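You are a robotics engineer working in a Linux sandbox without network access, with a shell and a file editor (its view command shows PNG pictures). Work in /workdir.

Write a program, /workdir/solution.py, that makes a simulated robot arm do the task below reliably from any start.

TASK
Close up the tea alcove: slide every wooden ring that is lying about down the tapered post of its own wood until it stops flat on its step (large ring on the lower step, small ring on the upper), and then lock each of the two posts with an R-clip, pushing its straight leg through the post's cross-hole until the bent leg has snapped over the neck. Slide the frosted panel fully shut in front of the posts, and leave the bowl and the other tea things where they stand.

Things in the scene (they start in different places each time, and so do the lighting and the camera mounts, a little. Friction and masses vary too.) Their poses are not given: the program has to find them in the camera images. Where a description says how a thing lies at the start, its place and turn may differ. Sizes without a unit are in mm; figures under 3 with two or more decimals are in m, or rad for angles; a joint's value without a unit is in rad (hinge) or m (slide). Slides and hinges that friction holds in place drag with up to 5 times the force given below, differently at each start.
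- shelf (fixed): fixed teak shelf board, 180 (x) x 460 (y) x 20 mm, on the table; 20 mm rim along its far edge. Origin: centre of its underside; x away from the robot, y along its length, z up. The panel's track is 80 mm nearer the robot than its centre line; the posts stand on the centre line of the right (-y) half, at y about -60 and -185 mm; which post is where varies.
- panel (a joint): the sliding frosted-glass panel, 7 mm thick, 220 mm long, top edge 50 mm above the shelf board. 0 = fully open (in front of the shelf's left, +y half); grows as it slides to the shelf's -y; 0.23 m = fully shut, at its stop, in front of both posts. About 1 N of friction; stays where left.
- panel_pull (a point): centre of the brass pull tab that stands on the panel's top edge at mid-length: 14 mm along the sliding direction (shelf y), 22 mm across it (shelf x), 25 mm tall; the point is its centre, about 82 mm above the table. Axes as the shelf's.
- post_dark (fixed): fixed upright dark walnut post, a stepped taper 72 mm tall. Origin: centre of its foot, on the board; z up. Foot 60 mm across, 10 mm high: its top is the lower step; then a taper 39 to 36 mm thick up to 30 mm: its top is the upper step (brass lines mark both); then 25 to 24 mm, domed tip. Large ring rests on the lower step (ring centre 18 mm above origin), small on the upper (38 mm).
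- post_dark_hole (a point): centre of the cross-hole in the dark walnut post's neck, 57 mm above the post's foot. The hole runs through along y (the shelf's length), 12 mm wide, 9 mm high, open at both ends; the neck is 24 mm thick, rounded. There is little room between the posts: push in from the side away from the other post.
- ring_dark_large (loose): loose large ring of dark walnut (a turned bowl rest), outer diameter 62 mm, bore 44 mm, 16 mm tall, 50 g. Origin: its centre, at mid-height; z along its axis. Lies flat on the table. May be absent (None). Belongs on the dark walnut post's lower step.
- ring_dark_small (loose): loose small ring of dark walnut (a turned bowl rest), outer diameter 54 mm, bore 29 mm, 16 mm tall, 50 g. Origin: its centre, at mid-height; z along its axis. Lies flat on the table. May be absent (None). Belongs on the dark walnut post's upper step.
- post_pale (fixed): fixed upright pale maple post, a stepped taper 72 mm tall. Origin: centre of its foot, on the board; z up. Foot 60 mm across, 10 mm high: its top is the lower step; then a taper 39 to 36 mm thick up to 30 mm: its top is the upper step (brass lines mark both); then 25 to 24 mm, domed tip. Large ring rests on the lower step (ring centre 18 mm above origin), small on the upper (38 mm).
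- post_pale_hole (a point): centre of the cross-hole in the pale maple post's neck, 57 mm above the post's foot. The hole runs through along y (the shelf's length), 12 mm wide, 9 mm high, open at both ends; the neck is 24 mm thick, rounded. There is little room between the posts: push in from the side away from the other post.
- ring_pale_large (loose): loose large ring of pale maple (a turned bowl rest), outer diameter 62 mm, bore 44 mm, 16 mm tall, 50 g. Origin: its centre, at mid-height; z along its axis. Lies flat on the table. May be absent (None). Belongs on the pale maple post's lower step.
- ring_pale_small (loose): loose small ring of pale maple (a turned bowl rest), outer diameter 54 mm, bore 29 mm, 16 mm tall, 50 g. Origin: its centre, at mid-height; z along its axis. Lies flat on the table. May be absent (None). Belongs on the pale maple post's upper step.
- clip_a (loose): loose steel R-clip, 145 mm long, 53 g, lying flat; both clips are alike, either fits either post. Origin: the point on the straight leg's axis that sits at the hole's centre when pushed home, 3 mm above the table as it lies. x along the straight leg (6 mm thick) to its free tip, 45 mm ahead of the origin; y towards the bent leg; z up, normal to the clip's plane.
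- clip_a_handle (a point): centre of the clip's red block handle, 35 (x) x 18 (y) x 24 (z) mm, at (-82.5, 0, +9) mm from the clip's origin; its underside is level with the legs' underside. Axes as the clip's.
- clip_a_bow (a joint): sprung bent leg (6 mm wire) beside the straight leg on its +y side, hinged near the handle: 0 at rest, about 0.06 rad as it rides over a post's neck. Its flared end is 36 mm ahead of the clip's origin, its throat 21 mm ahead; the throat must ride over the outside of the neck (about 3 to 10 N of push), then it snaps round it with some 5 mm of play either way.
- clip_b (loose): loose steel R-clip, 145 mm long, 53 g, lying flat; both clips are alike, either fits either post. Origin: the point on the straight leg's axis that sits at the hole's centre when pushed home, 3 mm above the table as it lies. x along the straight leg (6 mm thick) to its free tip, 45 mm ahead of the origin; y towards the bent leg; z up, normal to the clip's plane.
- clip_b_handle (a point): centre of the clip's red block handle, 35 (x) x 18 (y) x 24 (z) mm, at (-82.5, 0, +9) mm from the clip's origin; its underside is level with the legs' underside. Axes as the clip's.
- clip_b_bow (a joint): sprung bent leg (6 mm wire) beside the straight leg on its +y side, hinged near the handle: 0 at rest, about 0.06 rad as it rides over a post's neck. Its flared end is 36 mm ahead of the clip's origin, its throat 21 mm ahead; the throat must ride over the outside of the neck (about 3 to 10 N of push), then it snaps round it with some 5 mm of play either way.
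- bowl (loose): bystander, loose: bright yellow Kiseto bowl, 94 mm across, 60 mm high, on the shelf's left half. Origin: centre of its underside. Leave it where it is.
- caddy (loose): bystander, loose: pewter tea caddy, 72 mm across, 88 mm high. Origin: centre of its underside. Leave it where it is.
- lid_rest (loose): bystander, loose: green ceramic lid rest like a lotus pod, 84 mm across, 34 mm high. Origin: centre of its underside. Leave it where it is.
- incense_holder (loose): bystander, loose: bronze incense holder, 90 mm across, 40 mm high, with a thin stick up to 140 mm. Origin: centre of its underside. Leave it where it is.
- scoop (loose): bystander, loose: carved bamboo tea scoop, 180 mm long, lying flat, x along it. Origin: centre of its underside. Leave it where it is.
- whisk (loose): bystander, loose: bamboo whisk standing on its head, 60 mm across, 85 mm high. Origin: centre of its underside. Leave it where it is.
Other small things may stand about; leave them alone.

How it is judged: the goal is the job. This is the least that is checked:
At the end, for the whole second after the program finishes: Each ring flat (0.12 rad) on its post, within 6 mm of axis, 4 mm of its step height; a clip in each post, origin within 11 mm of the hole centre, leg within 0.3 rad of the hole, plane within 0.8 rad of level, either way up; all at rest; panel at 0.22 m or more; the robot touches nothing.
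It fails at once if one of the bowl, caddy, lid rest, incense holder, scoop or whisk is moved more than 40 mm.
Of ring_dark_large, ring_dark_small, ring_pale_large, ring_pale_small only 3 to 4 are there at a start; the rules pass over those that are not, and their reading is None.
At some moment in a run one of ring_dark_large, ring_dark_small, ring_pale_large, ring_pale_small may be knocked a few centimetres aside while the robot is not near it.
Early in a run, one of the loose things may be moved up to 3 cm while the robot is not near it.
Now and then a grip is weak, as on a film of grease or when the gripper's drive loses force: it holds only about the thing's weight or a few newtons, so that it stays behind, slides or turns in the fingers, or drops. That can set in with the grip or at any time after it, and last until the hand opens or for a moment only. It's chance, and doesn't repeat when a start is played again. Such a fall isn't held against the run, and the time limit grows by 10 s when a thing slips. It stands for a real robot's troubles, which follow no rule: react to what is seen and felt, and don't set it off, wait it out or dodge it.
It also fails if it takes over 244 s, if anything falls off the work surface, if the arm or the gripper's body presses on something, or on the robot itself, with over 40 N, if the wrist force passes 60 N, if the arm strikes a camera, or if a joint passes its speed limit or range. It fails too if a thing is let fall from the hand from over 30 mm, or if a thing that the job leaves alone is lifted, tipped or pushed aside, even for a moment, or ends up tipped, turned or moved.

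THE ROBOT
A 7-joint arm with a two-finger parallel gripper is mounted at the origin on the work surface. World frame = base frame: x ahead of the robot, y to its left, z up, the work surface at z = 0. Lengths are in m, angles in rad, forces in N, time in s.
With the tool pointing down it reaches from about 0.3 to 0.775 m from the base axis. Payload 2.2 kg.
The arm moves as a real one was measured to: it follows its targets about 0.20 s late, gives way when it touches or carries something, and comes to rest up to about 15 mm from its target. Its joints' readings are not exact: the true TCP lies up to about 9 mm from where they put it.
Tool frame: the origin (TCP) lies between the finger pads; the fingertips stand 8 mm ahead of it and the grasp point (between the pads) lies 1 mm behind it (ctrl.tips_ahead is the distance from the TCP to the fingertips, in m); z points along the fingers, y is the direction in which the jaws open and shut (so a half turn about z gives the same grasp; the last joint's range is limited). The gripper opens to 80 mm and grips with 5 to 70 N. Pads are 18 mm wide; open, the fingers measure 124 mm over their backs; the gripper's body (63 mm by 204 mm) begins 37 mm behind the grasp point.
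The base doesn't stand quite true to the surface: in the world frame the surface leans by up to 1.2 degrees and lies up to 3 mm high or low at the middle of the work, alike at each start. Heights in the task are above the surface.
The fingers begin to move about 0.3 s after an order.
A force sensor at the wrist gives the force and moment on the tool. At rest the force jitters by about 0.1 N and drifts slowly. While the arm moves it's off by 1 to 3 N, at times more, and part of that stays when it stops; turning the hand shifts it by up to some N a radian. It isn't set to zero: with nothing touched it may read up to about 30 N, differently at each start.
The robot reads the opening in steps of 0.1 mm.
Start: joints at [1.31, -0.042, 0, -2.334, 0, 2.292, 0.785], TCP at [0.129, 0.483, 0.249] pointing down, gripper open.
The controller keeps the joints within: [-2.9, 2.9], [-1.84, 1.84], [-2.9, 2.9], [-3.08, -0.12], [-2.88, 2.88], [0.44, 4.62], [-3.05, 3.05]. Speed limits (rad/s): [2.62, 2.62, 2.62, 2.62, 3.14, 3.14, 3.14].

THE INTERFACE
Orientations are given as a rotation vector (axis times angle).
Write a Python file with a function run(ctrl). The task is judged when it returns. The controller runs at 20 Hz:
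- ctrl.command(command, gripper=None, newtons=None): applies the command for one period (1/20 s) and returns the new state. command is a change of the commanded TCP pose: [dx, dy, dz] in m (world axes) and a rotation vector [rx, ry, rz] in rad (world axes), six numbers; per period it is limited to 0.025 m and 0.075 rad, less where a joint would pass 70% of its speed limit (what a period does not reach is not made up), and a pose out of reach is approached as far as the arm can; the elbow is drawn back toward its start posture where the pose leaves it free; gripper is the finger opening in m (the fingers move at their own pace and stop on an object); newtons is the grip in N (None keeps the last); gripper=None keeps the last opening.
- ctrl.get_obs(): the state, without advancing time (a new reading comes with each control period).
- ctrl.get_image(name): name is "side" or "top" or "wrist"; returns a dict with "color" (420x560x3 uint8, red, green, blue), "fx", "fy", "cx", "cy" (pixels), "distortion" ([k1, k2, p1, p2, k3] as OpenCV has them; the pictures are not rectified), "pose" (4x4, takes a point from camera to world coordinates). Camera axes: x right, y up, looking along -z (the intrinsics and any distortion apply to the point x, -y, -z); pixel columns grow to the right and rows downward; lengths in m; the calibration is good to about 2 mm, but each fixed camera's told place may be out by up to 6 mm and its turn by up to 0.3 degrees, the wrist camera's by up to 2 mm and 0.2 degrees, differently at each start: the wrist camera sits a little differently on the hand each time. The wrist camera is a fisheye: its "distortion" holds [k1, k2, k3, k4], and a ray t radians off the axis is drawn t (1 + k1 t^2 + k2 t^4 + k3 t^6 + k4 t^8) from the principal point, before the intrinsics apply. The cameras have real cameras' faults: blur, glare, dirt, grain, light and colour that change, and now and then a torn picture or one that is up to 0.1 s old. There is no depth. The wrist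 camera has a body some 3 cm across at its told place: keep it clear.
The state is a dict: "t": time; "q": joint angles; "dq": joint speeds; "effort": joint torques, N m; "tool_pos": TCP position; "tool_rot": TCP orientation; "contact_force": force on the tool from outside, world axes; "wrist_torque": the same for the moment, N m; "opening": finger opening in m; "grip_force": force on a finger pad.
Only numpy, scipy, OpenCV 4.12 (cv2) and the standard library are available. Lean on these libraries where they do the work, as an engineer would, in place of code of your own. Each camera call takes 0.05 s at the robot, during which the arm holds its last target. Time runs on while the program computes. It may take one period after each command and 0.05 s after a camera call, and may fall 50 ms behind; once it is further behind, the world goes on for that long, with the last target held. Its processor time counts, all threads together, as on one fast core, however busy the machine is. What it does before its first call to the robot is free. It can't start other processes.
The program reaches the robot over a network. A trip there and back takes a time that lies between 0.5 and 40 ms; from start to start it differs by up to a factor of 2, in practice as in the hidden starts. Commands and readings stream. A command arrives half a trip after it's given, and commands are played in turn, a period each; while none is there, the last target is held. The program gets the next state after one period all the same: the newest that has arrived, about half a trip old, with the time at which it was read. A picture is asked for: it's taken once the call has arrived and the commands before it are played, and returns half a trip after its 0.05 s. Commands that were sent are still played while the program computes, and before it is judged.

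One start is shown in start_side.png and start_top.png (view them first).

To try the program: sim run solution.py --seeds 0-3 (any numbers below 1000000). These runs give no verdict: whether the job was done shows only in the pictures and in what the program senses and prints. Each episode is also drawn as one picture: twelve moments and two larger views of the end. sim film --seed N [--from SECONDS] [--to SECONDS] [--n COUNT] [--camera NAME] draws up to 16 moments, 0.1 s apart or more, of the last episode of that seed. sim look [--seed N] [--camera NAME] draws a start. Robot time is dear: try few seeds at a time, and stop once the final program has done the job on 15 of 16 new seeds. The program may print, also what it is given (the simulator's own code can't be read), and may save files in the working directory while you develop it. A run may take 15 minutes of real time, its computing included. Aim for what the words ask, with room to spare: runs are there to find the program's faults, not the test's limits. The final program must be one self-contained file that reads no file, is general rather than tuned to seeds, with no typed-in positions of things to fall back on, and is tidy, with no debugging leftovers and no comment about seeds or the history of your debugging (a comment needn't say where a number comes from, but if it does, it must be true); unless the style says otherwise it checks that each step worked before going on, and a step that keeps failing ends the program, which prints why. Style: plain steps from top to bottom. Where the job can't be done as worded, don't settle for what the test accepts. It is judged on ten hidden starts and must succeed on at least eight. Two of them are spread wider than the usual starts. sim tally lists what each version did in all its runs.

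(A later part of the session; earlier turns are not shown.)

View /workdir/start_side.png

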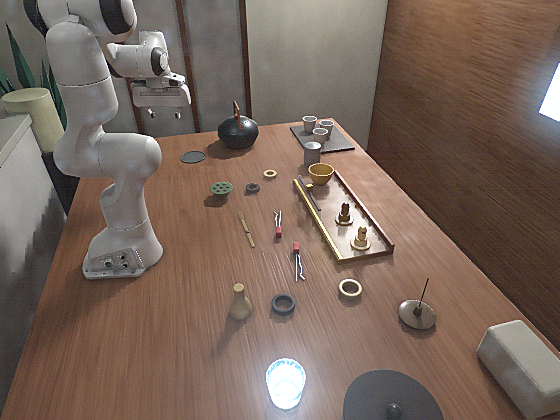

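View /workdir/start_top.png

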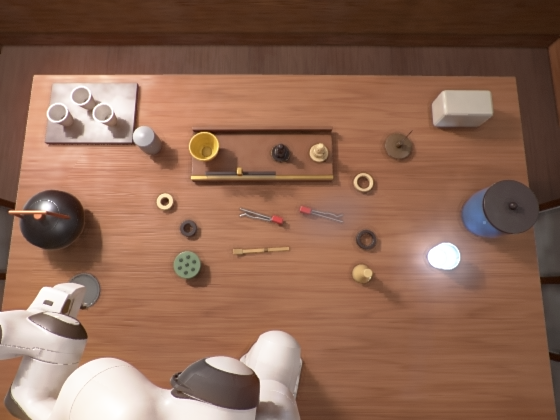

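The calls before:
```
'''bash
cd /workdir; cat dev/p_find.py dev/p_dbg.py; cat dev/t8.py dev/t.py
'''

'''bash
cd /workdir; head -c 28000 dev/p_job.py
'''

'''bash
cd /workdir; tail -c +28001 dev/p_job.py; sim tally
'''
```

```text
# ---------------------------------------------------------------- finding things

def on_bench(points):
    """Which points lie where the hand can work."""
    distance = np.hypot(points[..., 0], points[..., 1])
    return (distance > 0.32) & (distance < 0.8) & (points[..., 0] > 0.05)


def find_posts(picture):
    """Rough foot centres of the two posts: a dark and a pale disc with the brass track before them."""
    grid = plan_grid(frame((0.6, 0, 0.03)), 0.22, 0.5, 0.0025)
    discs = [[(score, grid[at]) for score, at in peaks(circle_score(picture, grid, wood, [0.03])[0], 8, 12)]
             for wood in WOODS]
    best, posts = 0.0, None
    for (dark_score, dark), (pale_score, pale) in product(*discs):
        along = (dark - pale) * np.sign(dark[1] - pale[1])
        yaw = np.arctan2(-along[0], along[1])
        if abs(np.linalg.norm(along) - 0.125) > 0.025 or abs(yaw) > 0.7:
            continue
        strip = plan_grid(frame((dark + pale) / 2, yaw) @ frame((-0.08, 0, -0.006)), 0.03, 0.09, 0.003)
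        profile = np.median(picture.sample(strip) @ MATERIALS["brass"][0], axis=1)
        score = dark_score + pale_score + min(1.0, 5 * (profile[5:-5].max() - max(profile[:3].mean(), profile[-3:].mean())))
        if score > best:
            best, posts = score, {"dark": dark - [0, 0, 0.01], "pale": pale - [0, 0, 0.01]}
    return best, posts


def find_rings(picture, scene, centre, span):
    """Rings lying about in a square round a centre, as a list of (score, wood, size, position)."""
    grid = scene.surface(plan_grid(frame(centre), span, span, 0.0025)) + 0.014 * UP
    free = on_bench(grid)
    for post in scene.posts.values():
        free &= np.linalg.norm(grid[..., :2] - post[:2], axis=2) > 0.042
    radii = [r for outer, bore, _ in RINGS.values() for r in (outer, -bore)]
    edges = np.array([circle_score(picture, grid, wood, radii) for wood in WOODS])
    scores = np.max(2 * edges[:, ::2] + edges[:, 1::2], axis=0) / 3 * free
    found = []
    for score, at in peaks(scores.max(0), 6, 18):
        if score < 0.67:
            break
        size = list(RINGS)[np.argmax(scores[:, at[0], at[1]])]
        outer, bore, _ = RINGS[size]
        face, around = np.median(picture.sample(grid[at] + [circle((outer + bore) / 2, 0), circle(outer + 0.02, 0)]), 1)
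        found.append((score, "pale" if face[0] - around[0] > -0.1 else "dark", size, grid[at] - 0.006 * UP))
        DEBUG('ring?', found[-1][1:3], grid[at] * 1e3, '%.2f red %.2f' % (score, face[0] - around[0]))
    return found


def find_clips(picture, scene, centre, span):
    """Clips lying in a square round a centre, as a list of (quality, pose), the best first."""
    grid = scene.surface(plan_grid(frame(centre), span, span, 0.003)) + 0.014 * UP
    tone = picture.sample(grid) @ np.float32(MATERIALS["red"][0])
    red = (cv2.GaussianBlur(tone, (0, 0), 2.5) - cv2.blur(tone, (25, 25))) * picture.shows(grid) * on_bench(grid)
    for clip in scene.locked:
        red *= np.linalg.norm(np.cross(unit(grid - picture.eye), place(clip, HANDLE) - picture.eye), axis=2) > 0.035
    yaws = np.linspace(-np.pi, np.pi, 120, endpoint=False)
    along = np.linspace(0.03, 0.115, 18)[:, None, None]
    across = np.array([-0.014, 0, 0.011, 0.028])[:, None]
    legs = np.stack([along * np.cos(yaws) - across * np.sin(yaws), along * np.sin(yaws) + across * np.cos(yaws),
                     np.full((18, 4, 120), -0.009)], -1)
    found = []
    for score, at in peaks(red, 3, 12):
        if score < 0.12:
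            break
        steel = (picture.sample((grid[at] + legs).reshape(18, -1, 3)) @ MATERIALS["steel"][0]).reshape(18, 4, 120)
        contrast = np.clip(steel[:, 1:3].mean(1) - steel[:, ::3].mean(1), -0.2, 0.2).mean(0)
        yaw = yaws[np.argmax(gaussian_filter1d(contrast, 1, mode="wrap"))]
        pose, support = fit([picture], CLIP, frame(grid[at], yaw) @ frame(-HANDLE), [0.008] * 3 + [0, 0, 0.1])
        if support > .4: DEBUG('clip?', grid[at] * 1e3, place(pose, HANDLE) * 1e3, '%.2f %.2f %.2f %.2f' % (score, contrast.max(), heading(pose), support))
        if support > 0.55:
            found.append((support, pose))
    return sorted(found, key=lambda item: -item[0])


def find_stick(picture, centre, span):
    """The incense holder in a square round a centre, as (quality, foot of its stick)."""
    grid = plan_grid(frame(centre + 0.008 * UP), span, span, 0.003)
    rim, smaller = circle_score(picture, grid, "bronze", [0.045, 0.028])
    found = []
    for score, at in peaks(rim - 0.5 * np.maximum(smaller, 0), 3, 10):
        pose, support = fit([picture], HOLDER, frame(grid[at] - 0.008 * UP), [0.005, 0.005, 0.002, 0, 0, 0], 0.005)
        DEBUG('stick?', pose[:3, 3] * 1e3, '%.2f %.2f %.2f' % (rim[at], smaller[at], support))
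        found.append((score * support, pose[:3, 3]))
    return max(found, key=lambda item: item[0])


def find_pull(picture, shelf):
    """Pose of the panel's pull tab, somewhere above its track."""
    strip = plan_grid(shelf @ frame((TRACK, 0, PULL_HEIGHT + 0.01)), 0.006, 0.15, 0.002)
    tone = np.mean(picture.sample(strip) @ np.sum(MATERIALS["brass"], axis=0), axis=0)
    contrast = (gaussian_filter1d(tone, 3) - gaussian_filter1d(tone, 12)) * picture.shows(strip[3])
    start = frame(strip[3, np.argmax(contrast)] - 0.01 * UP, heading(shelf))
    pose, support = fit([picture], PULL, start, [0.003, 0.008, 0.001, 0, 0, 0])
    DEBUG('pull', place(np.linalg.inv(shelf), pose[:3, 3]) * 1e3, '%.2f %.2f' % (contrast.max(), support))
    if contrast.max() < 0.05:
        raise StepFailed("the pull tab is not to be seen")
    return pose




# ======== dev only
import pickle,time
np.set_printoptions(precision=1,suppress=True,linewidth=200)
LOG={'show':[],'trace':[],'pics':[],'obs':[]};T=[0]
def DEBUG(*a): print('   [%.1f]'%T[0],*a)
def SHOW(pics,shape,pose,bore=None,hiders=()):
    for p in pics: LOG['show'].append((T[0],p.shot,p.hand,p.opening,shape,pose,bore,hiders))
def TRACE(arm,home,held,f0):
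    LOG['trace'].append(np.r_[arm.obs['t'],place(np.linalg.inv(home)@arm.pose@held,CLIP_TIP)*1e3,(arm.obs['contact_force']-f0)@home[:3,:3]]);return False
class Spy:
    def __init__(s,c): s.c=c
    def get_obs(s): return s.c.get_obs()
    def command(s,*a):
        o=s.c.command(*a);T[0]=o['t'];LOG['obs'].append(o);return o
    def get_image(s,n):
        i=s.c.get_image(n);LOG['pics'].append((n,i,s.c.get_obs()));return i
_run=run
def run(ctrl):
    try: _run(Spy(ctrl))
    finally:
        for n in ('top',): Spy(ctrl).get_image(n)
        k='%d'%(time.time()*1e6);print('KEY',k);pickle.dump(LOG,open(f'/workdir/data/start_{k}.pkl','wb'))
exec(open('dev/t.py').read());exec(open('dev/p_job.py').read());DEBUG=lambda *a:0
L=[]
for s,T,pull in ((106,116.1,-.114),(100,115.8,.101),(100,131.2,.101),(107,76.2,.105),(104,113.4,.087),(105,99.6,.074)):
    D=pickle.load(open(f'data/r{s}.pkl','rb'));S=D['show'];posts={S[0][4][0][1]:S[0][5][:3,3],S[3][4][0][1]:S[3][5][:3,3]}
    sc=Scene();sc.set_posts(posts);sc.pull=pull;sc.overviews=[Picture(v[1]) for v in D['pics'][:2]]
    P=pic(min([v for v in D['pics'] if v[0]=='wrist'],key=lambda v:abs(v[2]['t']-T))[1:])
    c=np.r_[P.eye[:2],sc.table];g=plan_grid(frame(c),.2,.3,.001)[::-1,::-1];im=(np.exp(P.sample(g))-P.floor);im=(im*200/np.percentile(im,95)).clip(0,255).astype('u1')[...,::-1].copy()
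    px=lambda p:(int(300-(p[1]-c[1])*1e3),int(200-(p[0]-c[0])*1e3))
    for _,clip in find_clips(P,sc,c,.28):
        ob=sc.obstacles(P,clip,CLIP_SHADOW)
        for p in ob:
            if p[3]>.5 and p[2]>.05: cv2.circle(im,px(p),1,(255,0,0),-1)
        for grip in GRIPS:
            goal=hand_goal(clip@hand_on_clip(grip));gp=gaps(ob[:,:3],hand_frame(goal),hand_boxes(grip[1]+.025));n=np.clip(1-gp/.025,0,1.5)*ob[:,3];k=np.argsort(n)[-3:]
            print(s,'%.2f'%grip[0],'crowd %.2f'%n[k].mean(),reachable(goal),[(place(np.linalg.inv(clip),ob[i,:3])*1e3).round().tolist()+[round(ob[i,3],1),round(gp[i]*1e3)] for i in k[-2:]])
            for i in k: cv2.circle(im,px(ob[i]),3,(0,255,0) if grip[0] else (0,255,255),-1)
    L.append(im)
sheet(L,3)
import pickle,time
for p in ('head','arm','vis','find'): exec(open(f'/workdir/dev/p_{p}.py').read())
np.set_printoptions(precision=1,suppress=True,linewidth=200)
def pic(v):
    s,o=v
    if len(s['distortion'])==5: return Picture(s)
    return Picture(s,frame(o['tool_pos'],matrix=turn(o['tool_rot'])),o['opening'])
def overlay(p,shape,pose,bore=None,size=450,hiders=()):
    pts,n,w=visible_outline(p,shape,pose,hiders,bore);u,v=p.pixels(pts)
    if len(u)==0: return np.zeros((size,size,3),'u1')
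    h=max(np.ptp(u),np.ptp(v))/2+10;s=size/2/h;cu,cv=(u.min()+u.max())/2,(v.min()+v.max())/2
    im=cv2.warpAffine(p.colour,np.array([[s,0,size/2-s*cu],[0,s,size/2-s*cv]],'f8'),(size,size),flags=cv2.INTER_CUBIC)
    im=(im*min(2.5,235/np.percentile(im,99))).clip(0,255).astype('u1')[...,::-1].copy()
    for a,b in zip(u,v): cv2.circle(im,(int((size/2+s*(a-cu))*4),int((size/2+s*(b-cv))*4)),5,(0,255,0),-1,cv2.LINE_AA,2)
    return im
def sheet(L,n=4,f='/workdir/m.png'):
    L=list(L)+[L[0]*0]*(-len(L)%n);cv2.imwrite(f,np.vstack([np.hstack(L[i:i+n]) for i in range(0,len(L),n)]))
DEBUG=print
```

```text
# ---------------------------------------------------------------- the scene, and room for the hand

# The hand as boxes (centre, size) in the tool frame: the body in two tiers, then the camera.
HAND_BOXES = [((0, 0, -0.043), (0.048, 0.204, 0.01)), ((0, 0, -0.098), (0.063, 0.204, 0.1)),
              ((CAMERA_AHEAD, -0.009, -0.088), (0.04, 0.04, 0.04))]


def hand_boxes(opening):
    fingers = [((0, side * (opening / 2 + 0.011), -0.016), (0.022, 0.022, 0.048)) for side in (-1, 1)]
    return HAND_BOXES + fingers


def gaps(points, pose, boxes):
    """Each point's distance from the nearest of the boxes carried by a pose; negative inside."""
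    centres, sizes = np.transpose(boxes, (1, 0, 2))
    beyond = np.abs(place(np.linalg.inv(pose), points)[:, None] - centres) - sizes / 2
    return np.min(np.linalg.norm(np.maximum(beyond, 0), axis=2) + np.minimum(beyond.max(2), 0), axis=1)


def crowding(obstacles, goal, opening):
    """How hard the hand at a goal is pressed by obstacles (x, y, z, certainty): 0 is free, 1 touching."""
    nearness = np.clip(1 - gaps(obstacles[:, :3], hand_frame(goal), hand_boxes(opening)) / 0.025, 0, 1.5)
    return np.mean(np.sort(np.r_[nearness * obstacles[:, 3], 0, 0, 0])[-3:])


class Scene:
    """What has been found out so far."""

    def __init__(self):
        self.overviews = []  # the fixed cameras' pictures of the start
        self.posts = {}  # wood: centre of the foot
        self.shelf = None
        self.table = 0.0
        self.stick = None
        self.pull = PULL_OPEN  # the pull tab's place along the shelf
        self.panel_shut = False
        self.rings = {}  # (wood, size): centre, of those still lying about
        self.seated = []  # (wood, size)
        self.clips = []  # poses of those still lying about
        self.locked = []  # poses of the clips that are home
        self.tried = set()  # posts to which a clip has been brought
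        self.jaw_middle = []  # tool y at which held rings were seen: the wrist camera's own error

    def set_posts(self, posts):
        self.posts = posts
        self.outer, self.inner = sorted(WOODS, key=lambda wood: posts[wood][1])
        along = posts[self.inner] - posts[self.outer]
        middle = (posts[self.inner] + posts[self.outer]) / 2
        self.shelf = frame(middle, np.arctan2(-along[0], along[1])) @ frame((0, 0.1225, -BOARD))
        self.table = self.shelf[2, 3]

    def hole(self, wood):
        """The pose of a clip that lies straight and home in a post."""
        return frame(self.posts[wood] + HOLE * UP, heading(self.shelf) + (np.pi / 2 if wood == self.outer else -np.pi / 2))

    def on_shelf(self, points):
        local = place(np.linalg.inv(self.shelf), points)
        return (np.abs(local[..., 0]) < 0.09) & (np.abs(local[..., 1]) < 0.23)

    def surface(self, points):
        """The points dropped onto the table or the shelf board."""
        points = np.array(points, float)
        points[..., 2] = self.table + BOARD * self.on_shelf(points)
        return points

    def see_pull(self, picture):
        position = find_pull(picture, self.shelf)[:3, 3]
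        self.pull = place(np.linalg.inv(self.shelf), position)[1]
        return position

    def stick_points(self):
        if self.stick is None:
            return np.zeros((0, 3))
        return np.linspace(self.stick, self.stick + 0.141 * UP, 48)

    def fixtures(self):
        """Points (x, y, z, certainty) on the panel, the shelf's edges, the posts and the incense stick."""
        lines = [((TRACK - 0.004, self.pull - 0.11, z), (TRACK - 0.004, self.pull + 0.11, z)) for z in (0.03, 0.05, 0.07)]
        lines += [((TRACK - 0.011, self.pull - 0.007, 0.095), (TRACK - 0.011, self.pull + 0.007, 0.095)),
                  ((-0.09, -0.23, BOARD), (-0.09, 0.23, BOARD)), ((0.085, -0.23, 0.04), (0.085, 0.23, 0.04))]
        lines += [((-0.09, y, BOARD), (0.09, y, BOARD)) for y in (-0.23, 0.23)]
        points = [place(self.shelf, np.linspace(a, b, 60)) for a, b in lines] + [self.stick_points()]
        points += [post + turned((0.03, 0.026), (NECK, POST_TOP)) for post in self.posts.values()]
        points = np.vstack(points)
        drift = (self.stick_points()[::4, None] + circle(0.03, 0, 8)).reshape(-1, 3)  # where it may be by now
        return np.vstack([np.c_[points, np.ones(len(points))], np.c_[drift, np.full(len(drift), 0.4)]])

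    def obstacles(self, picture, pose, own_box):
        """The fixtures, and points near a thing (whose own box is left out) that no camera sees as bare wood."""
        ground = plan_grid(frame(self.surface(place(pose, own_box[0]))), 0.17, 0.17, 0.007)
        grid = np.vstack([ground + height * UP for height in (0.012, 0.035, 0.06, 0.085)])
        certainty = np.ones(grid.shape[:2])
        for view, least in [(picture, 0.0)] + [(view, 0.3) for view in self.overviews]:
            hue = cv2.blur(view.sample(grid) @ np.float32([-1, 1, 0]), (2, 2))
            odd = hue - np.median(hue)
            certainty *= np.where(view.shows(grid), np.clip(np.maximum(odd - 0.04, -odd - 0.15) / 0.05, least, 1), 0.3)
        points = np.c_[grid.reshape(-1, 3), certainty.ravel()]
        points = points[(points[:, 3] > 0.2) & (gaps(points[:, :3], pose, [own_box]) > 0.008)]
        return np.vstack([points, self.fixtures()])

    def cruise(self, start, end, radius):
        """TCP height for going from start to end with a load of the given radius."""
        near = self.stick is not None and np.min(np.linalg.norm(
            np.linspace(start[:2], end[:2], 30) - self.stick[:2], axis=1)) < radius + 0.03
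        return self.table + (HIGH if near else LOW)


def at_height(goal, z):
    return np.r_[goal[:2], z, goal[3:]]


def camera_over(point, z, yaw):
    """The goal that puts the wrist camera straight above a point."""
    return np.r_[point[:2] - CAMERA_AHEAD * np.array([np.cos(yaw), np.sin(yaw)]), z, yaw]


def look_down_on(arm, scene, point, yaw=None):
    z = scene.table + HIGH
    yaw = np.arctan2(point[1], point[0]) if yaw is None else yaw
    rise = [at_height(arm.goal, z)] if arm.goal[2] < z - 0.01 else []
    return arm.look_from(*rise, camera_over(point, z, yaw))


def pressed(arm, direction, newtons):
    """A test of whether moving in a direction has since met the given resistance."""
    start = arm.force
    return lambda: (start - arm.force) @ direction > newtons


def lower(arm, goal, what):
    """Goes down to a goal, backing off if something is in the way."""
    start = arm.goal
    if not arm.move(goal, speed=0.08, stop=pressed(arm, -UP, 7)):
        arm.relax()
        arm.move(at_height(arm.goal, start[2]))
        raise StepFailed(f"something is in the way of {what}")


def let_go(arm, opening):
    arm.grip(opening)
    arm.gripped_at, arm.point = None, np.zeros(3)


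def clear_hand(arm, scene):
    """Puts whatever is in the hand back where it was picked up, and rises."""
    z, goal = scene.table + HIGH, arm.gripped_at
    if goal is not None and arm.obs["opening"] > 0.008:
        arm.move(at_height(arm.goal, z))
        arm.move(at_height(goal, z))
        arm.jaws = (0.0, 12)  # lightly, so that a thing that hangs askew can right itself on the table
        arm.settle()
        touches = pressed(arm, -UP, 9)
        if arm.move(at_height(goal, goal[2] + 0.015), speed=0.07, stop=touches):
            arm.creep(-UP, 0.015, 0.025, touches)
        arm.relax()
    let_go(arm, min(0.08, arm.obs["opening"] + 0.018))
    arm.move(at_height(arm.goal, z))


def check_held(arm, width, what):
    if abs(arm.obs["opening"] - width) > 0.004:
        raise StepFailed(f"{what} is not in the fingers")


# ---------------------------------------------------------------- looking round

def survey(arm):
    """Wrist pictures that together cover the table within reach."""
    bearings = sorted((0.65, 0, -0.65), key=lambda bearing: -bearing * arm.goal[1])
    arm.move(at_height(arm.goal, max(arm.goal[2], HIGH)))
    return [arm.look_from([0.47 * np.cos(b), 0.47 * np.sin(b), 0.22, b]) for b in bearings]


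def measure_shelf(arm, scene):
    """Finds the posts from the top camera, then triangulates them and the incense stick from the wrist."""
    scene.overviews = [Picture(arm.ctrl.get_image(name)) for name in ("top", "side")]
    score, posts = find_posts(scene.overviews[0])
    if score < 1.5:
        score, posts = max((find_posts(picture) for picture in survey(arm)), key=lambda found: found[0])
    if score < 1.5:
        raise StepFailed("the posts are not to be seen")
    scene.set_posts(posts)
    yaw = heading(scene.shelf)
    pictures = [arm.look_from(camera_over(place(scene.shelf, (-0.01, y, 0)), 0.17, yaw)) for y in (0.01, -0.1225, -0.26)]
    for wood in WOODS:
        pose = frame(posts[wood], yaw)
        for reach in (0.016, 0.005):
            pose, support = fit(pictures, post_shape(wood), pose, [0.01] * 3 + [0] * 3, reach)
        DEBUG('post', wood, posts[wood] * 1e3, pose[:3, 3] * 1e3, '%.2f' % support)
        SHOW(pictures, post_shape(wood), pose)
        if support < 0.45:
            raise StepFailed(f"the {wood} post does not look like a post")
        posts[wood] = pose[:3, 3]
    scene.set_posts(posts)
    scene.see_pull(pictures[0])
    beside = place(scene.shelf, (0, -0.43, 0))
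    quality, stick = max((find_stick(picture, beside, 0.19) for picture in (pictures[-1], scene.overviews[0])),
                         key=lambda found: found[0])
    scene.stick = stick if quality > 0.27 else None


def measure_stick(arm, scene):
    """The outer clip passes close to the incense stick, which may have been moved since the start."""
    picture = look_down_on(arm, scene, scene.stick, heading(scene.shelf))
    quality, stick = find_stick(picture, scene.stick, 0.09)
    if quality < 0.22:
        raise StepFailed("the incense holder is not where it was")
    scene.stick = stick


def locate_rings(arm, scene):
    """Lists the rings that lie about; one that is not seen clearly gets a look from close by."""
    pictures = survey(arm)
    sightings = [ring for picture in pictures for ring in find_rings(picture, scene, picture.eye, 0.28)]
    sure = [ring for ring in sightings if ring[0] > 0.88]
    sightings += find_rings(Picture(arm.ctrl.get_image("top")), scene, (0.3, 0, 0), 0.6)
    visited = []
    for _, _, _, spot in sorted(sightings, key=lambda ring: -ring[0]):
        if len(visited) < 5 and all(np.linalg.norm(spot - other) > 0.045 for other in visited + [r[3] for r in sure]):
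            visited.append(spot)
            sure += [ring for ring in find_rings(look_down_on(arm, scene, spot), scene, spot, 0.08) if ring[0] > 0.74]
    scene.rings = {(wood, size): spot for _, wood, size, spot in sorted(sure, key=lambda ring: ring[0])
                   if (wood, size) not in scene.seated}
    DEBUG('rings', {k: (v * 1e3).round() for k, v in scene.rings.items()})
    return pictures


def locate_clips(scene, pictures, count):
    sightings = [clip for picture in pictures for clip in find_clips(picture, scene, picture.eye, 0.28)]
    scene.clips = []
    for _, pose in sorted(sightings, key=lambda clip: -clip[0]):
        if all(np.linalg.norm(place(pose, HANDLE) - place(other, HANDLE)) > 0.025 for other in scene.clips):
            scene.clips.append(pose)
    scene.clips = scene.clips[:count]


def take_stock(arm, scene):
    pictures = locate_rings(arm, scene)
    locate_clips(scene, pictures, 2)
    if len(scene.rings) < 3 or len(scene.clips) < 2:
        raise StepFailed(f"only {len(scene.rings)} rings and {len(scene.clips)} clips are to be seen")


# ---------------------------------------------------------------- rings

def roomiest_yaw(obstacles, position, opening, liked):
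    goals = [hand_goal(hand_frame(np.r_[position, liked + k * np.pi / 12, 0, 0])) for k in range(-11, 13)]
    costs = [crowding(obstacles, goal, opening) + 0.06 * abs(goal[3] - liked) + 9 * (not reachable(goal))
             for goal in goals]
    DEBUG('yaw %.2f liked %.2f cost %.2f' % (goals[int(np.argmin(costs))][3], liked, min(costs)))
    return goals[int(np.argmin(costs))][3]


def sight_ring(arm, scene, wood, size):
    """A picture from above a lying ring, or None; the table is searched if it is not where it was last."""
    for search in (False, True):
        if search:
            locate_rings(arm, scene)
        if (wood, size) in scene.rings:
            picture = look_down_on(arm, scene, scene.rings[wood, size])
            for _, *kind, centre in find_rings(picture, scene, scene.rings[wood, size], 0.15):
                if kind == [wood, size]:
                    scene.rings[wood, size] = centre
                    return picture
    return None


def pick_ring(arm, scene, picture, wood, size):
    """Grips a ring by its upper half, with the hand turned to where there is most room."""
    radius, bore, _ = RINGS[size]
    arm.jaws = (0.08, None)
    centre = scene.rings[wood, size]
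    obstacles = scene.obstacles(picture, frame(centre), ((0, 0, 0), (2 * radius, 2 * radius, 0.3)))
    yaw = roomiest_yaw(obstacles, centre + 0.004 * UP, 0.08, arm.goal[3])
    picture = arm.look_from([*centre[:2], arm.goal[2], yaw], [*centre[:2], centre[2] + 0.07, yaw])
    pose, support = fit([picture], ring_shape(wood, size), frame(centre), [0.008, 0.008, 0.004, 0, 0, 0], bore=bore)
    DEBUG('ring fit', centre * 1e3, pose[:3, 3] * 1e3, '%.2f' % support)
    SHOW([picture], ring_shape(wood, size), pose, bore)
    if support < 0.35:
        raise StepFailed("the ring is not where it was")
    centre = pose[:3, 3]

    # The surface is felt with the fingertips, which fixes the height at which the ring is gripped.
    arm.move([*centre[:2], centre[2] + 0.035, yaw])
    arm.settle(0.002)
    lower(arm, [*centre[:2], centre[2] + 0.008, yaw], "the fingers")
    arm.settle(0.002, 0.5)
    felt = arm.creep(-UP, 0.024, 0.018, pressed(arm, -UP, 2.5))
    DEBUG('touch', felt, (arm.pose[:3, 3] - centre) * 1e3)
    arm.relax()
    rise = arm.pose[2, 3] - centre[2]
    if not felt or rise > 0.009:
        raise StepFailed("the fingertips did not find the surface beside the ring")
    ray = centre - picture.eye
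    arm.move([*(centre + ray * rise / ray[2])[:2], arm.pose[2, 3] + 0.008, yaw])
    arm.settle(0.0015, 0.6)
    arm.grip(0.0, 45)
    check_held(arm, 2 * radius, "the ring")
    arm.gripped_at = arm.goal


def ring_in_hand(arm, picture, wood, size, expected):
    """The held ring's pose in the tool frame."""
    check_held(arm, 2 * RINGS[size][0], "the ring")
    pose, support = fit([picture], ring_shape(wood, size), picture.hand @ expected,
                        [0.004, 0.002, 0.002, 0.02, 0.15, 0], 0.005, bore=RINGS[size][1])
    SHOW([picture], ring_shape(wood, size), pose, RINGS[size][1])
    held = np.linalg.inv(picture.hand) @ pose
    DEBUG('ring in hand', held[:3, 3] * 1e3, 'tilt %.2f sup %.2f' % (np.arccos(-held[2, 2]), support))
    if support < 0.35 or -held[2, 2] < np.cos(0.2):
        raise StepFailed("the ring has turned in the fingers")
    return held


def seated_solids(scene, margin):
    return [scene.posts[wood] + widened(ring_shape(wood, size, RINGS[size][2])[0][0], margin)
            for wood, size in scene.seated]


def ring_is_seated(arm, scene, wood, size):
    """Looks aslant, from either side if need be, at the part of the seated ring that stands out from the post."""
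    post, yaw, z = scene.posts[wood], heading(scene.shelf), scene.table + 0.165
    radius, bore, height = RINGS[size]
    shape, seat = ring_shape(wood, size), frame(post + height * UP, yaw)
    hiders = [post + widened(solid, 0.004) for solid, _ in post_shape(wood)] + seated_solids(scene, 0.004)
    for side in ((0.16, -0.16) if wood == scene.inner else (-0.16, 0.16)):
        picture = arm.look_from(at_height(arm.goal, z), camera_over(place(seat, (-0.09, side, 0)), z, yaw))
        pose, support = fit([picture], shape, seat, [0.0015, 0.0015, 0.003, 0.03, 0.03, 0], 0.004, hiders)
        points, normals, _ = visible_outline(picture, shape, seat, hiders)
        inside, outside = picture.sample(np.array([points - 0.0035 * normals, points + 0.005 * normals])) @ SHADE_AND_HUE
        face = np.median(picture.sample(place(seat, circle((radius + bore) / 2, 0.008))[None])[0], axis=0) @ SHADE_AND_HUE
        unlike_board, unlike_face = np.linalg.norm([inside - outside, inside - face], axis=2)
        likeness = np.median(unlike_board / (unlike_board + unlike_face))
        SHOW([picture], shape, pose, None, hiders)
        DEBUG('seated?', (pose[:3, 3] - seat[:3, 3]) * 1e3, 'sup %.2f like %.2f sum %.2f' % (support, likeness, support + likeness))
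        if support + likeness > 0.8 and np.linalg.norm(pose[:3, 3] - seat[:3, 3]) < 0.0055:
            return True
    return False


def slide_ring_on(arm, scene, wood, size):
    seat, post = RINGS[size][2], scene.posts[wood]
    picture = arm.look_from(at_height(arm.goal, scene.table + LOW))
    held = ring_in_hand(arm, picture, wood, size, frame((0, 0, TIPS), matrix=FLIP))

    # Stop short of the post with the camera above it, and measure ring and post in one picture.
    others = scene.fixtures()
    others = others[np.linalg.norm(others[:, :2] - post[:2], axis=1) > 0.035]
    yaw = roomiest_yaw(others, post + (seat + 0.02) * UP, 0.08, heading(scene.shelf))
    front = place(frame(post, heading(scene.shelf)), (-0.16, 0, 0))
    z = scene.cruise(arm.goal, front, 0.06)
    rise = [at_height(arm.goal, z)] if z > arm.goal[2] + 0.01 else []
    picture = arm.look_from(*rise, [*front[:2], z, yaw], camera_over(post, scene.table + LOW, yaw))
    held = ring_in_hand(arm, picture, wood, size, held)
    scene.jaw_middle.append(held[1, 3])
    hiders = [place(picture.hand @ held, ring_shape(wood, size)[0][0])]
    shape = post_shape(wood) + [part for w, s in scene.seated if w == wood for part in ring_shape(w, s, RINGS[s][2])]
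    pose, support = fit([picture], shape, frame(post), [0.003, 0.003, 0.001, 0, 0, 0], 0.005, hiders)
    DEBUG('post again', (pose[:3, 3] - post) * 1e3, '%.2f' % support)
    SHOW([picture], shape, pose, None, hiders)
    axis = pose[:3, 3] if support > 0.4 else post

    # Slide it down as far as its step, or as the palm can go before it meets the post's tip.
    offset = hand_frame([0, 0, 0, yaw, 0, 0])[:2, :2] @ held[:2, 3]
    above = np.r_[axis[:2] - offset, post[2] + POST_TOP + 0.016 + TIPS, yaw, 0, 0]
    end = post[2] + max(seat + TIPS, POST_TOP + 0.003 - 0.038)
    arm.move(at_height(above, arm.goal[2]), above)
    for angle in np.arange(6) * 2.4:
        arm.settle(0.0015)
        free = arm.force
        arm.creep(-UP, arm.goal[2] - end, 0.035, pressed(arm, -UP, 5))
        sideways = (arm.force - free) * [1, 1, 0]
        DEBUG('slide', '%.1f' % ((arm.pose[2, 3] - end) * 1e3), arm.error() * 1e3, arm.force - free)
        arm.relax()
        if arm.goal[2] < end + 0.0045:
            break
        # It is caught: rise a little, and shift the way the post pushes, or else try round about.
        if np.linalg.norm(sideways) > 1.5:
            aside = arm.goal[:2] + 0.002 * unit(sideways)[:2]
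        else:
            aside = above[:2] + 0.003 * np.array([-np.cos(angle), np.sin(angle)])
        arm.move(np.r_[aside, arm.goal[2] + 0.004, arm.goal[3:]])
    else:
        raise StepFailed("the ring does not go down the post")
    check_held(arm, 2 * RINGS[size][0], "the ring")
    let_go(arm, 0.078)


def thread_ring(arm, scene, wood, size):
    picture = sight_ring(arm, scene, wood, size)
    if picture:
        pick_ring(arm, scene, picture, wood, size)
        slide_ring_on(arm, scene, wood, size)
    if not ring_is_seated(arm, scene, wood, size):
        raise StepFailed("the ring is not on its step" if picture else "the ring is nowhere to be seen")
    scene.seated.append((wood, size))
    scene.rings.pop((wood, size), None)


# ---------------------------------------------------------------- clips

# Ways to grip a handle: the hand's yaw from the clip's heading, the handle's width between the jaws,
# how deep it is gripped, and a handicap. End to end, the hand is slim beside the clip and sees it from the side.
GRIPS = [(np.pi / 2, 0.035, 0.011, 0.0), (-np.pi / 2, 0.035, 0.011, 0.0), (0.0, 0.018, 0.015, 0.35)]
CLIP_BOXES = [(HANDLE, (0.035, 0.018, 0.024)), ((-0.009, 0.009, 0), (0.114, 0.024, 0.006))]
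CLIP_SHADOW = ((-0.026, 0.007, 0), (0.15, 0.034, 0.3))
STAND_OFF = CLIP_TIP[0] + NECK + 0.006


def hand_on_clip(grip):
    """The tool's pose in the clip's frame."""
    yaw, _, depth, _ = grip
    return hand_frame([*(HANDLE + (0.012 - depth + TIPS) * UP), yaw, 0, 0])


def stick_gap(scene, home, hand, width):
    """How near hand and clip come to the incense stick on the way to a pose; hand is in the clip's frame."""
    if scene.stick is None:
        return np.inf
    swept = np.vstack([scene.stick_points() + back * home[:3, 0] for back in np.linspace(0, STAND_OFF, 4)])
    return min(gaps(swept, home @ hand, hand_boxes(width + 0.015)).min(), gaps(swept, home, CLIP_BOXES).min())


def plan_push(scene, wood, hand, width):
    """The clip's pose when home, as (cost, pose), for a tool pose given in the clip's frame.

    The hole's play lets the clip swing, dip and roll a little, to pass the incense stick or to stay within reach.
    """
    turns = np.array(list(product((-0.2, -0.1, 0, 0.1, 0.2), (0, 0.04, 0.08, 0.12), np.linspace(-0.18, 0.18, 9))))
    best = (np.inf, None)
    for cost, (roll, dip, swing) in sorted(zip(np.abs(turns) @ (0.5, 1.6, 1.2), turns.tolist())):
        if cost > best[0]:
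            break
        home = scene.hole(wood) @ frame((0, 0, 0), matrix=Rotation.from_euler("xyz", (roll, dip, swing)).as_matrix())
        cost += 100 * max(0, 0.012 - stick_gap(scene, home, hand, width))
        cost += 9 * (not all(reachable(hand_goal(home @ frame((-back, 0, 0)) @ hand)) for back in (0, STAND_OFF)))
        if cost < best[0]:
            best = cost, home
    return best


def choose_grip(arm, scene, picture, clip, push_costs):
    """The best way to grip a lying clip, as (cost, grip); a cost of 9 or more means there is none."""
    obstacles = scene.obstacles(picture, clip, CLIP_SHADOW)
    options = []
    for grip, push_cost in zip(GRIPS, push_costs):
        goal = hand_goal(clip @ hand_on_clip(grip))
        crowded = crowding(obstacles, goal, grip[1] + 0.025)
        barred = crowded > 0.75 or push_cost > 1.3 or not reachable(goal)
        options.append((crowded ** 2 + push_cost + grip[3] + 0.03 * abs(goal[3] - arm.goal[3]) + 9 * barred, grip))
    DEBUG('grips', ['%.2f' % o[0] for o in options], np.round(push_costs, 2).tolist())
    return min(options)


def sight_clips(arm, scene):
    """A picture of the clips that lie about, and their poses; the table is searched if none is in it."""
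    for search in (False, True):
        if search:
            locate_clips(scene, survey(arm), 2)
        if scene.clips:
            middle = np.mean([place(clip, HANDLE / 2) for clip in scene.clips], axis=0)
            picture = look_down_on(arm, scene, middle)
            seen = [pose for _, pose in find_clips(picture, scene, middle, 0.28)]
            if len(seen) >= len(scene.clips) or seen and search:
                scene.clips = seen[:2]
                return picture, scene.clips
    raise StepFailed("no clip is to be seen")


def close_on_clip(arm, clip, grip):
    goal = hand_goal(clip @ hand_on_clip(grip))
    arm.move(at_height(goal, goal[2] + 0.03))
    arm.settle(0.002)
    lower(arm, goal, "the hand")
    arm.settle(0.001)
    arm.grip(0.0, 65)
    check_held(arm, grip[1], "the clip")


def pick_clip(arm, scene, wood):
    """Grips the clip that suits a post best, and returns the grip. The panel is shut first if it is in the way."""
    push_costs = [plan_push(scene, wood, hand_on_clip(grip), grip[1])[0] for grip in GRIPS]
    while True:
        picture, clips = sight_clips(arm, scene)
        (cost, grip), best = min((choose_grip(arm, scene, picture, clip, push_costs), i) for i, clip in enumerate(clips))
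        if cost < 9:
            break
        if scene.panel_shut:
            raise StepFailed("there is no room to grip a clip in a way that suits the post")
        shut_panel(arm, scene)

    clip = clips[best]
    arm.jaws = (grip[1] + 0.025, None)
    goal = hand_goal(clip @ hand_on_clip(grip))
    picture = arm.look_from(at_height(goal, arm.goal[2]), at_height(goal, goal[2] + 0.07))
    for reach in (0.012, 0.004):
        clip, support = fit([picture], CLIP, clip, [0.006] * 3 + [0.01, 0.01, 0.08], reach)
    DEBUG('clip fit', place(clip, HANDLE) * 1e3, '%.2f' % support)
    SHOW([picture], CLIP, clip)
    if support < 0.45:
        raise StepFailed("the clip is not where it was")
    close_on_clip(arm, clip, grip)
    arm.gripped_at = arm.goal
    return grip


def clip_in_hand(arm, picture, scene, grip, expected):
    """The held clip's pose in the tool frame; from now on it is the leg's tip that the arm keeps on its path."""
    check_held(arm, grip[1], "the clip")
    centred = expected.copy()
    centred[1, 3] += np.median(scene.jaw_middle) - place(expected, HANDLE)[1]
    about_handle = [(solid - HANDLE, material) for solid, material in CLIP]
    slack = [0.0005, 0.002, 0.002] if grip[0] else [0.002, 0.0005, 0.002]
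    pose, support = fit([picture], about_handle, picture.hand @ centred @ frame(HANDLE), slack + [0.03] * 3, 0.006)
    SHOW([picture], about_handle, pose)
    held = np.linalg.inv(picture.hand) @ pose @ frame(-HANDLE)
    DEBUG('clip in hand', place(held, HANDLE) * 1e3, place(held, CLIP_TIP) * 1e3, '%.2f' % support)
    if support < 0.5 or np.linalg.norm(place(held, CLIP_TIP) - place(expected, CLIP_TIP)) > 0.012:
        raise StepFailed("the clip has turned in the fingers")
    arm.point = place(held, CLIP_TIP)
    return held


def bring_clip(arm, scene, wood, grip):
    """Carries the clip to just before the hole. Returns its pose in the hand and its pose when home."""
    picture = arm.look_from(at_height(arm.goal, scene.table + LOW))
    held = clip_in_hand(arm, picture, scene, grip, np.linalg.inv(hand_on_clip(grip)))
    cost, home = plan_push(scene, wood, np.linalg.inv(held), grip[1])
    DEBUG('plan %.2f' % cost, rotvec(scene.hole(wood)[:3, :3].T @ home[:3, :3]).round(2).tolist())
    ready = hand_goal(home @ frame((-STAND_OFF, 0, 0)) @ np.linalg.inv(held))
    z = scene.cruise(arm.goal, ready, 0.14)
    arm.move(at_height(arm.goal, z), at_height(ready, z))
    arm.settle(0.002)
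    scene.tried.add(wood)
    held = clip_in_hand(arm, arm.look(), scene, grip, held)

    # Before the hole, measure the post once more, from where the hand now is.
    lower(arm, hand_goal(home @ frame((-STAND_OFF, 0, 0.002)) @ np.linalg.inv(held)), "the clip")
    arm.settle(0.002)
    picture = arm.look()
    hiders = seated_solids(scene, 0.0025) + [place(picture.hand @ held, solid) for solid, _ in CLIP]
    hiders += [post + solid for other, post in scene.posts.items() if other != wood for solid, _ in post_shape(other)]
    pose, support = fit([picture], post_shape(wood), frame(scene.posts[wood]), [0.0015] * 3 + [0] * 3, 0.004, hiders)
    DEBUG('post at hole', (pose[:3, 3] - scene.posts[wood]) * 1e3, '%.2f' % support)
    SHOW([picture], post_shape(wood), pose, None, hiders)
    if support > 0.4:
        home[:3, 3] = pose[:3, 3] + HOLE * UP
    return held, home


def short_of_home(arm, held, home):
    return (home[:3, 3] - (arm.pose @ held)[:3, 3]) @ home[:3, 0]


def feed_leg(arm, scene, grip, held, home):
    """Feeds the straight leg into the hole, trying beside the spot if it butts. Returns the clip's pose in the hand."""
    along, entered = home[:3, 0], CLIP_TIP[0] - 0.002
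    for side, up in [(0, 0), (0, 3), (0, -3), (0, 6), (0, -6), (4, 1.5), (-4, 1.5), (4, -2), (-4, -2)]:
        arm.move(hand_goal(home @ frame((0.002 - STAND_OFF, side / 1000, up / 1000)) @ np.linalg.inv(held)))
        arm.settle(0.001, 2.0)
        butts = pressed(arm, along, 3.5)
        f0 = arm.force
```

```text
  arm.creep(along, STAND_OFF - entered + 0.008, 0.012,
                  lambda: TRACE(arm, home, held, f0) or butts() or short_of_home(arm, held, home) < entered)
        DEBUG('feed', side, up, '%.1f' % (short_of_home(arm, held, home) * 1e3), (arm.force - f0) @ home[:3, :3])
        if short_of_home(arm, held, home) < entered + 0.006:
            return held
        arm.relax()
        picture = arm.look_from(arm.goal - np.r_[0.006 * along, 0, 0, 0])
        now = clip_in_hand(arm, picture, scene, grip, held)
        if np.linalg.norm(place(now, CLIP_TIP) - place(held, CLIP_TIP)) > 0.003:
            held = now
    raise StepFailed("the leg does not find the hole")


def push_home(arm, grip, held, home):
    """Pushes until the bent leg has snapped over the neck, and lets go."""
    along = home[:3, 0]
    jammed = pressed(arm, along, 20)
    f0 = arm.force
    arm.creep(along, short_of_home(arm, held, home) + 0.035, 0.02,
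              lambda: TRACE(arm, home, held, f0) or jammed() or short_of_home(arm, held, home) < 0.002)
    arm.relax()
    arm.hold(0.2)
    DEBUG('pushed', '%.1f' % (short_of_home(arm, held, home) * 1e3), (arm.force - f0) @ home[:3, :3])
    let_go(arm, grip[1] + 0.015)


def clip_on_post(arm, scene, wood):
    """The pose of the clip whose leg is in a post's hole, or None."""
    hole, z = scene.hole(wood), scene.table + 0.165
    views = [camera_over(place(hole, (-0.06, 0, 0)), z, heading(scene.shelf) + k * np.pi / 2) for k in (-1, 0, 1, 2)]
    view = min(views, key=lambda goal: abs(goal[3] - arm.goal[3]) + 9 * (not reachable(np.r_[goal, 0, 0])))
    picture = arm.look_from(at_height(arm.goal, z), view)
    grid = plan_grid(hole @ frame((-0.1, 0, -0.005)), 0.05, 0.04, 0.002)
    red = cv2.GaussianBlur(picture.sample(grid) @ np.float32(MATERIALS["red"][0]), (0, 0), 4)
    handle = grid[next(peaks(red, 1, 1))[1]]
    towards = hole[:3, 3] - handle
    hiders = [scene.posts[wood] + post_shape(wood)[-1][0]]
    fits = []
    for roll in (-0.3, 0.3):
        clip = frame(hole[:3, 3], np.arctan2(towards[1], towards[0])) @ frame((0, 0, 0), matrix=turn([0, -0.18, 0]) @ turn([roll, 0, 0]))
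        clip = clip @ frame((-HANDLE[0] - np.linalg.norm(towards), 0, 0))
        for reach in (0.008, 0.003):
            clip, support = fit([picture], CLIP, clip, [0.006, 0.002, 0.001, 0.2, 0.06, 0.06], reach, hiders)
        fits.append((support, clip))
    support, clip = max(fits, key=lambda found: found[0])
    SHOW([picture], CLIP, clip, None, hiders)
    local = np.linalg.inv(hole) @ clip
    DEBUG('clip on post', local[:3, 3] * 1e3, rotvec(local[:3, :3]).round(2).tolist(), 'leg %.2f' % np.arccos(local[0, 0]), '%.2f' % support)
    return clip if support > 0.45 and np.linalg.norm(place(np.linalg.inv(clip), hole[:3, 3])[1:]) < 0.008 else None


def is_home(scene, wood, clip):
    return clip is not None and abs(place(np.linalg.inv(scene.hole(wood)), clip[:3, 3])[0]) < 0.0095


def push_again(arm, scene, wood, clip):
    """Takes hold of a clip that hangs with its leg part way in the hole, and finishes the push."""
    grip = GRIPS[1] if wood == scene.outer else GRIPS[0]
    hand, home = hand_on_clip(grip), frame(scene.posts[wood] + HOLE * UP, matrix=clip[:3, :3])
    goal = hand_goal(clip @ hand)
    if not reachable(goal) or stick_gap(scene, home, hand, grip[1]) < 0.003:
        raise StepFailed("the clip hangs part way in the hole, where the hand has no room")
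    arm.jaws = (grip[1] + 0.02, None)
    arm.move(at_height(goal, scene.table + HIGH))
    close_on_clip(arm, clip, grip)
    push_home(arm, grip, np.linalg.inv(hand), home)


def lock_post(arm, scene, wood):
    clip = clip_on_post(arm, scene, wood) if wood in scene.tried else None
    if clip is None:
        grip = pick_clip(arm, scene, wood)
        picked_up = arm.gripped_at[:2]
        held, home = bring_clip(arm, scene, wood, grip)
        held = feed_leg(arm, scene, grip, held, home)
        scene.clips.sort(key=lambda other: np.linalg.norm(place(other, HANDLE)[:2] - picked_up))
        del scene.clips[0]
        push_home(arm, grip, held, home)
        clip = clip_on_post(arm, scene, wood)
    if clip is not None and not is_home(scene, wood, clip):
        push_again(arm, scene, wood, clip)
        clip = clip_on_post(arm, scene, wood)
    if not is_home(scene, wood, clip):
        raise StepFailed("the clip is not home")
    scene.locked.append(clip)


# ---------------------------------------------------------------- the panel

def shut_panel(arm, scene):
    yaw, along = heading(scene.shelf), -scene.shelf[:3, 1]
    z = scene.table + 0.165
    arm.jaws = (0.06, None)
    over = place(scene.shelf, (TRACK, scene.pull, 0))
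    pull = scene.see_pull(arm.look_from(at_height(arm.goal, z), [*over[:2], z, yaw]))
    arm.move([*pull[:2], scene.table + PULL_HEIGHT + 0.035, yaw])
    arm.settle()
    lower(arm, [*pull[:2], scene.table + PULL_HEIGHT + 0.005, yaw], "the fingers")
    arm.settle(0.002)
    arm.grip(0.0, 30)
    check_held(arm, 0.014, "the pull tab")

    stopped = pressed(arm, along, 11)
    f0 = arm.force
    if not arm.creep(along, max(0.005, scene.pull - PULL_SHUT - 0.015), 0.07, stopped, guided=True):
        DEBUG('panel force', (arm.force - f0))
        arm.creep(along, 0.07, 0.025, stopped, guided=True)
    at_stop = stopped()
    DEBUG('panel', at_stop, place(np.linalg.inv(scene.shelf), arm.pose[:3, 3]) * 1e3, arm.force - f0)
    arm.relax()
    arm.hold(0.2)
    let_go(arm, 0.05)
    scene.see_pull(arm.look_from(at_height(arm.goal, z)))
    if not at_stop or scene.pull > PULL_SHUT + 0.007:
        raise StepFailed("the panel is not at its stop")
    scene.panel_shut = True


# ---------------------------------------------------------------- the job

def attempt(name, step, arm, scene, *args, tries=4):
    """Runs a step until it works, and ends the program if it keeps failing."""
    for _ in range(tries):
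        try:
            step(arm, scene, *args)
            print(f"{arm.obs['t']:5.1f} s  {name}: done")
            return
        except StepFailed as trouble:
            print(f"{arm.obs['t']:5.1f} s  {name}: {trouble}")
            reason = str(trouble)
            clear_hand(arm, scene)
    raise StepFailed(f"could not {name} in {tries} tries; {reason}")


def run(ctrl):
    cv2.setNumThreads(1)
    arm, scene = Arm(ctrl), Scene()
    try:
        attempt("measure the shelf", measure_shelf, arm, scene)
        attempt("find the rings and clips", take_stock, arm, scene)
        for wood, size in sorted(scene.rings, key=lambda ring: ring[1] == "small"):
            attempt(f"thread the {size} {wood} ring", thread_ring, arm, scene, wood, size)
        if scene.stick is not None:
            attempt("measure the incense stick", measure_stick, arm, scene)
        for wood in (scene.outer, scene.inner):
            attempt(f"lock the {wood} post", lock_post, arm, scene, wood)
        if not scene.panel_shut:
            attempt("shut the panel", shut_panel, arm, scene)
    except StepFailed as trouble:
        print(f"Stopping: {trouble}")
    arm.hold(0.3)
version 1, dev/cap.py: 2 runs, on seeds 0-1; peak wrist force 0 N, highest fall 0 mm, largest shift of a thing to be left alone 0 mm
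version 2, dev/cap.py: 22 runs, on seeds 2-23; peak wrist force 0 N, highest fall 0 mm, largest shift of a thing to be left alone 0 mm
version 3, dev/ex1.py: 1 runs, on seeds 20; peak wrist force 3 N, highest fall 0 mm, largest shift of a thing to be left alone 0 mm
version 4, dev/ex2.py: 1 runs, on seeds 20; peak wrist force 2 N, highest fall 1 mm, largest shift of a thing to be left alone 0 mm
version 5, dev/ex3.py: 6 runs, on seeds 0,2,5,7,9,17; peak wrist force 1 N, highest fall 0 mm, largest shift of a thing to be left alone 0 mm
version 6, dev/trial.py: 1 runs, on seeds 20; peak wrist force 18 N, highest fall 6 mm, largest shift of a thing to be left alone 0 mm
version 7, dev/trial.py: 4 runs, on seeds 0,2,11,17; peak wrist force 18 N, highest fall 6 mm, largest shift of a thing to be left alone 0 mm
version 8, dev/trial.py: 4 runs, on seeds 9,14,17,19; peak wrist force 13 N, highest fall 7 mm, largest shift of a thing to be left alone 0 mm
version 9, dev/trial.py: 8 runs, on seeds 100-107; peak wrist force 16 N, highest fall 7 mm, largest shift of a thing to be left alone 8 mm
The program as it stands hasn't run.
```

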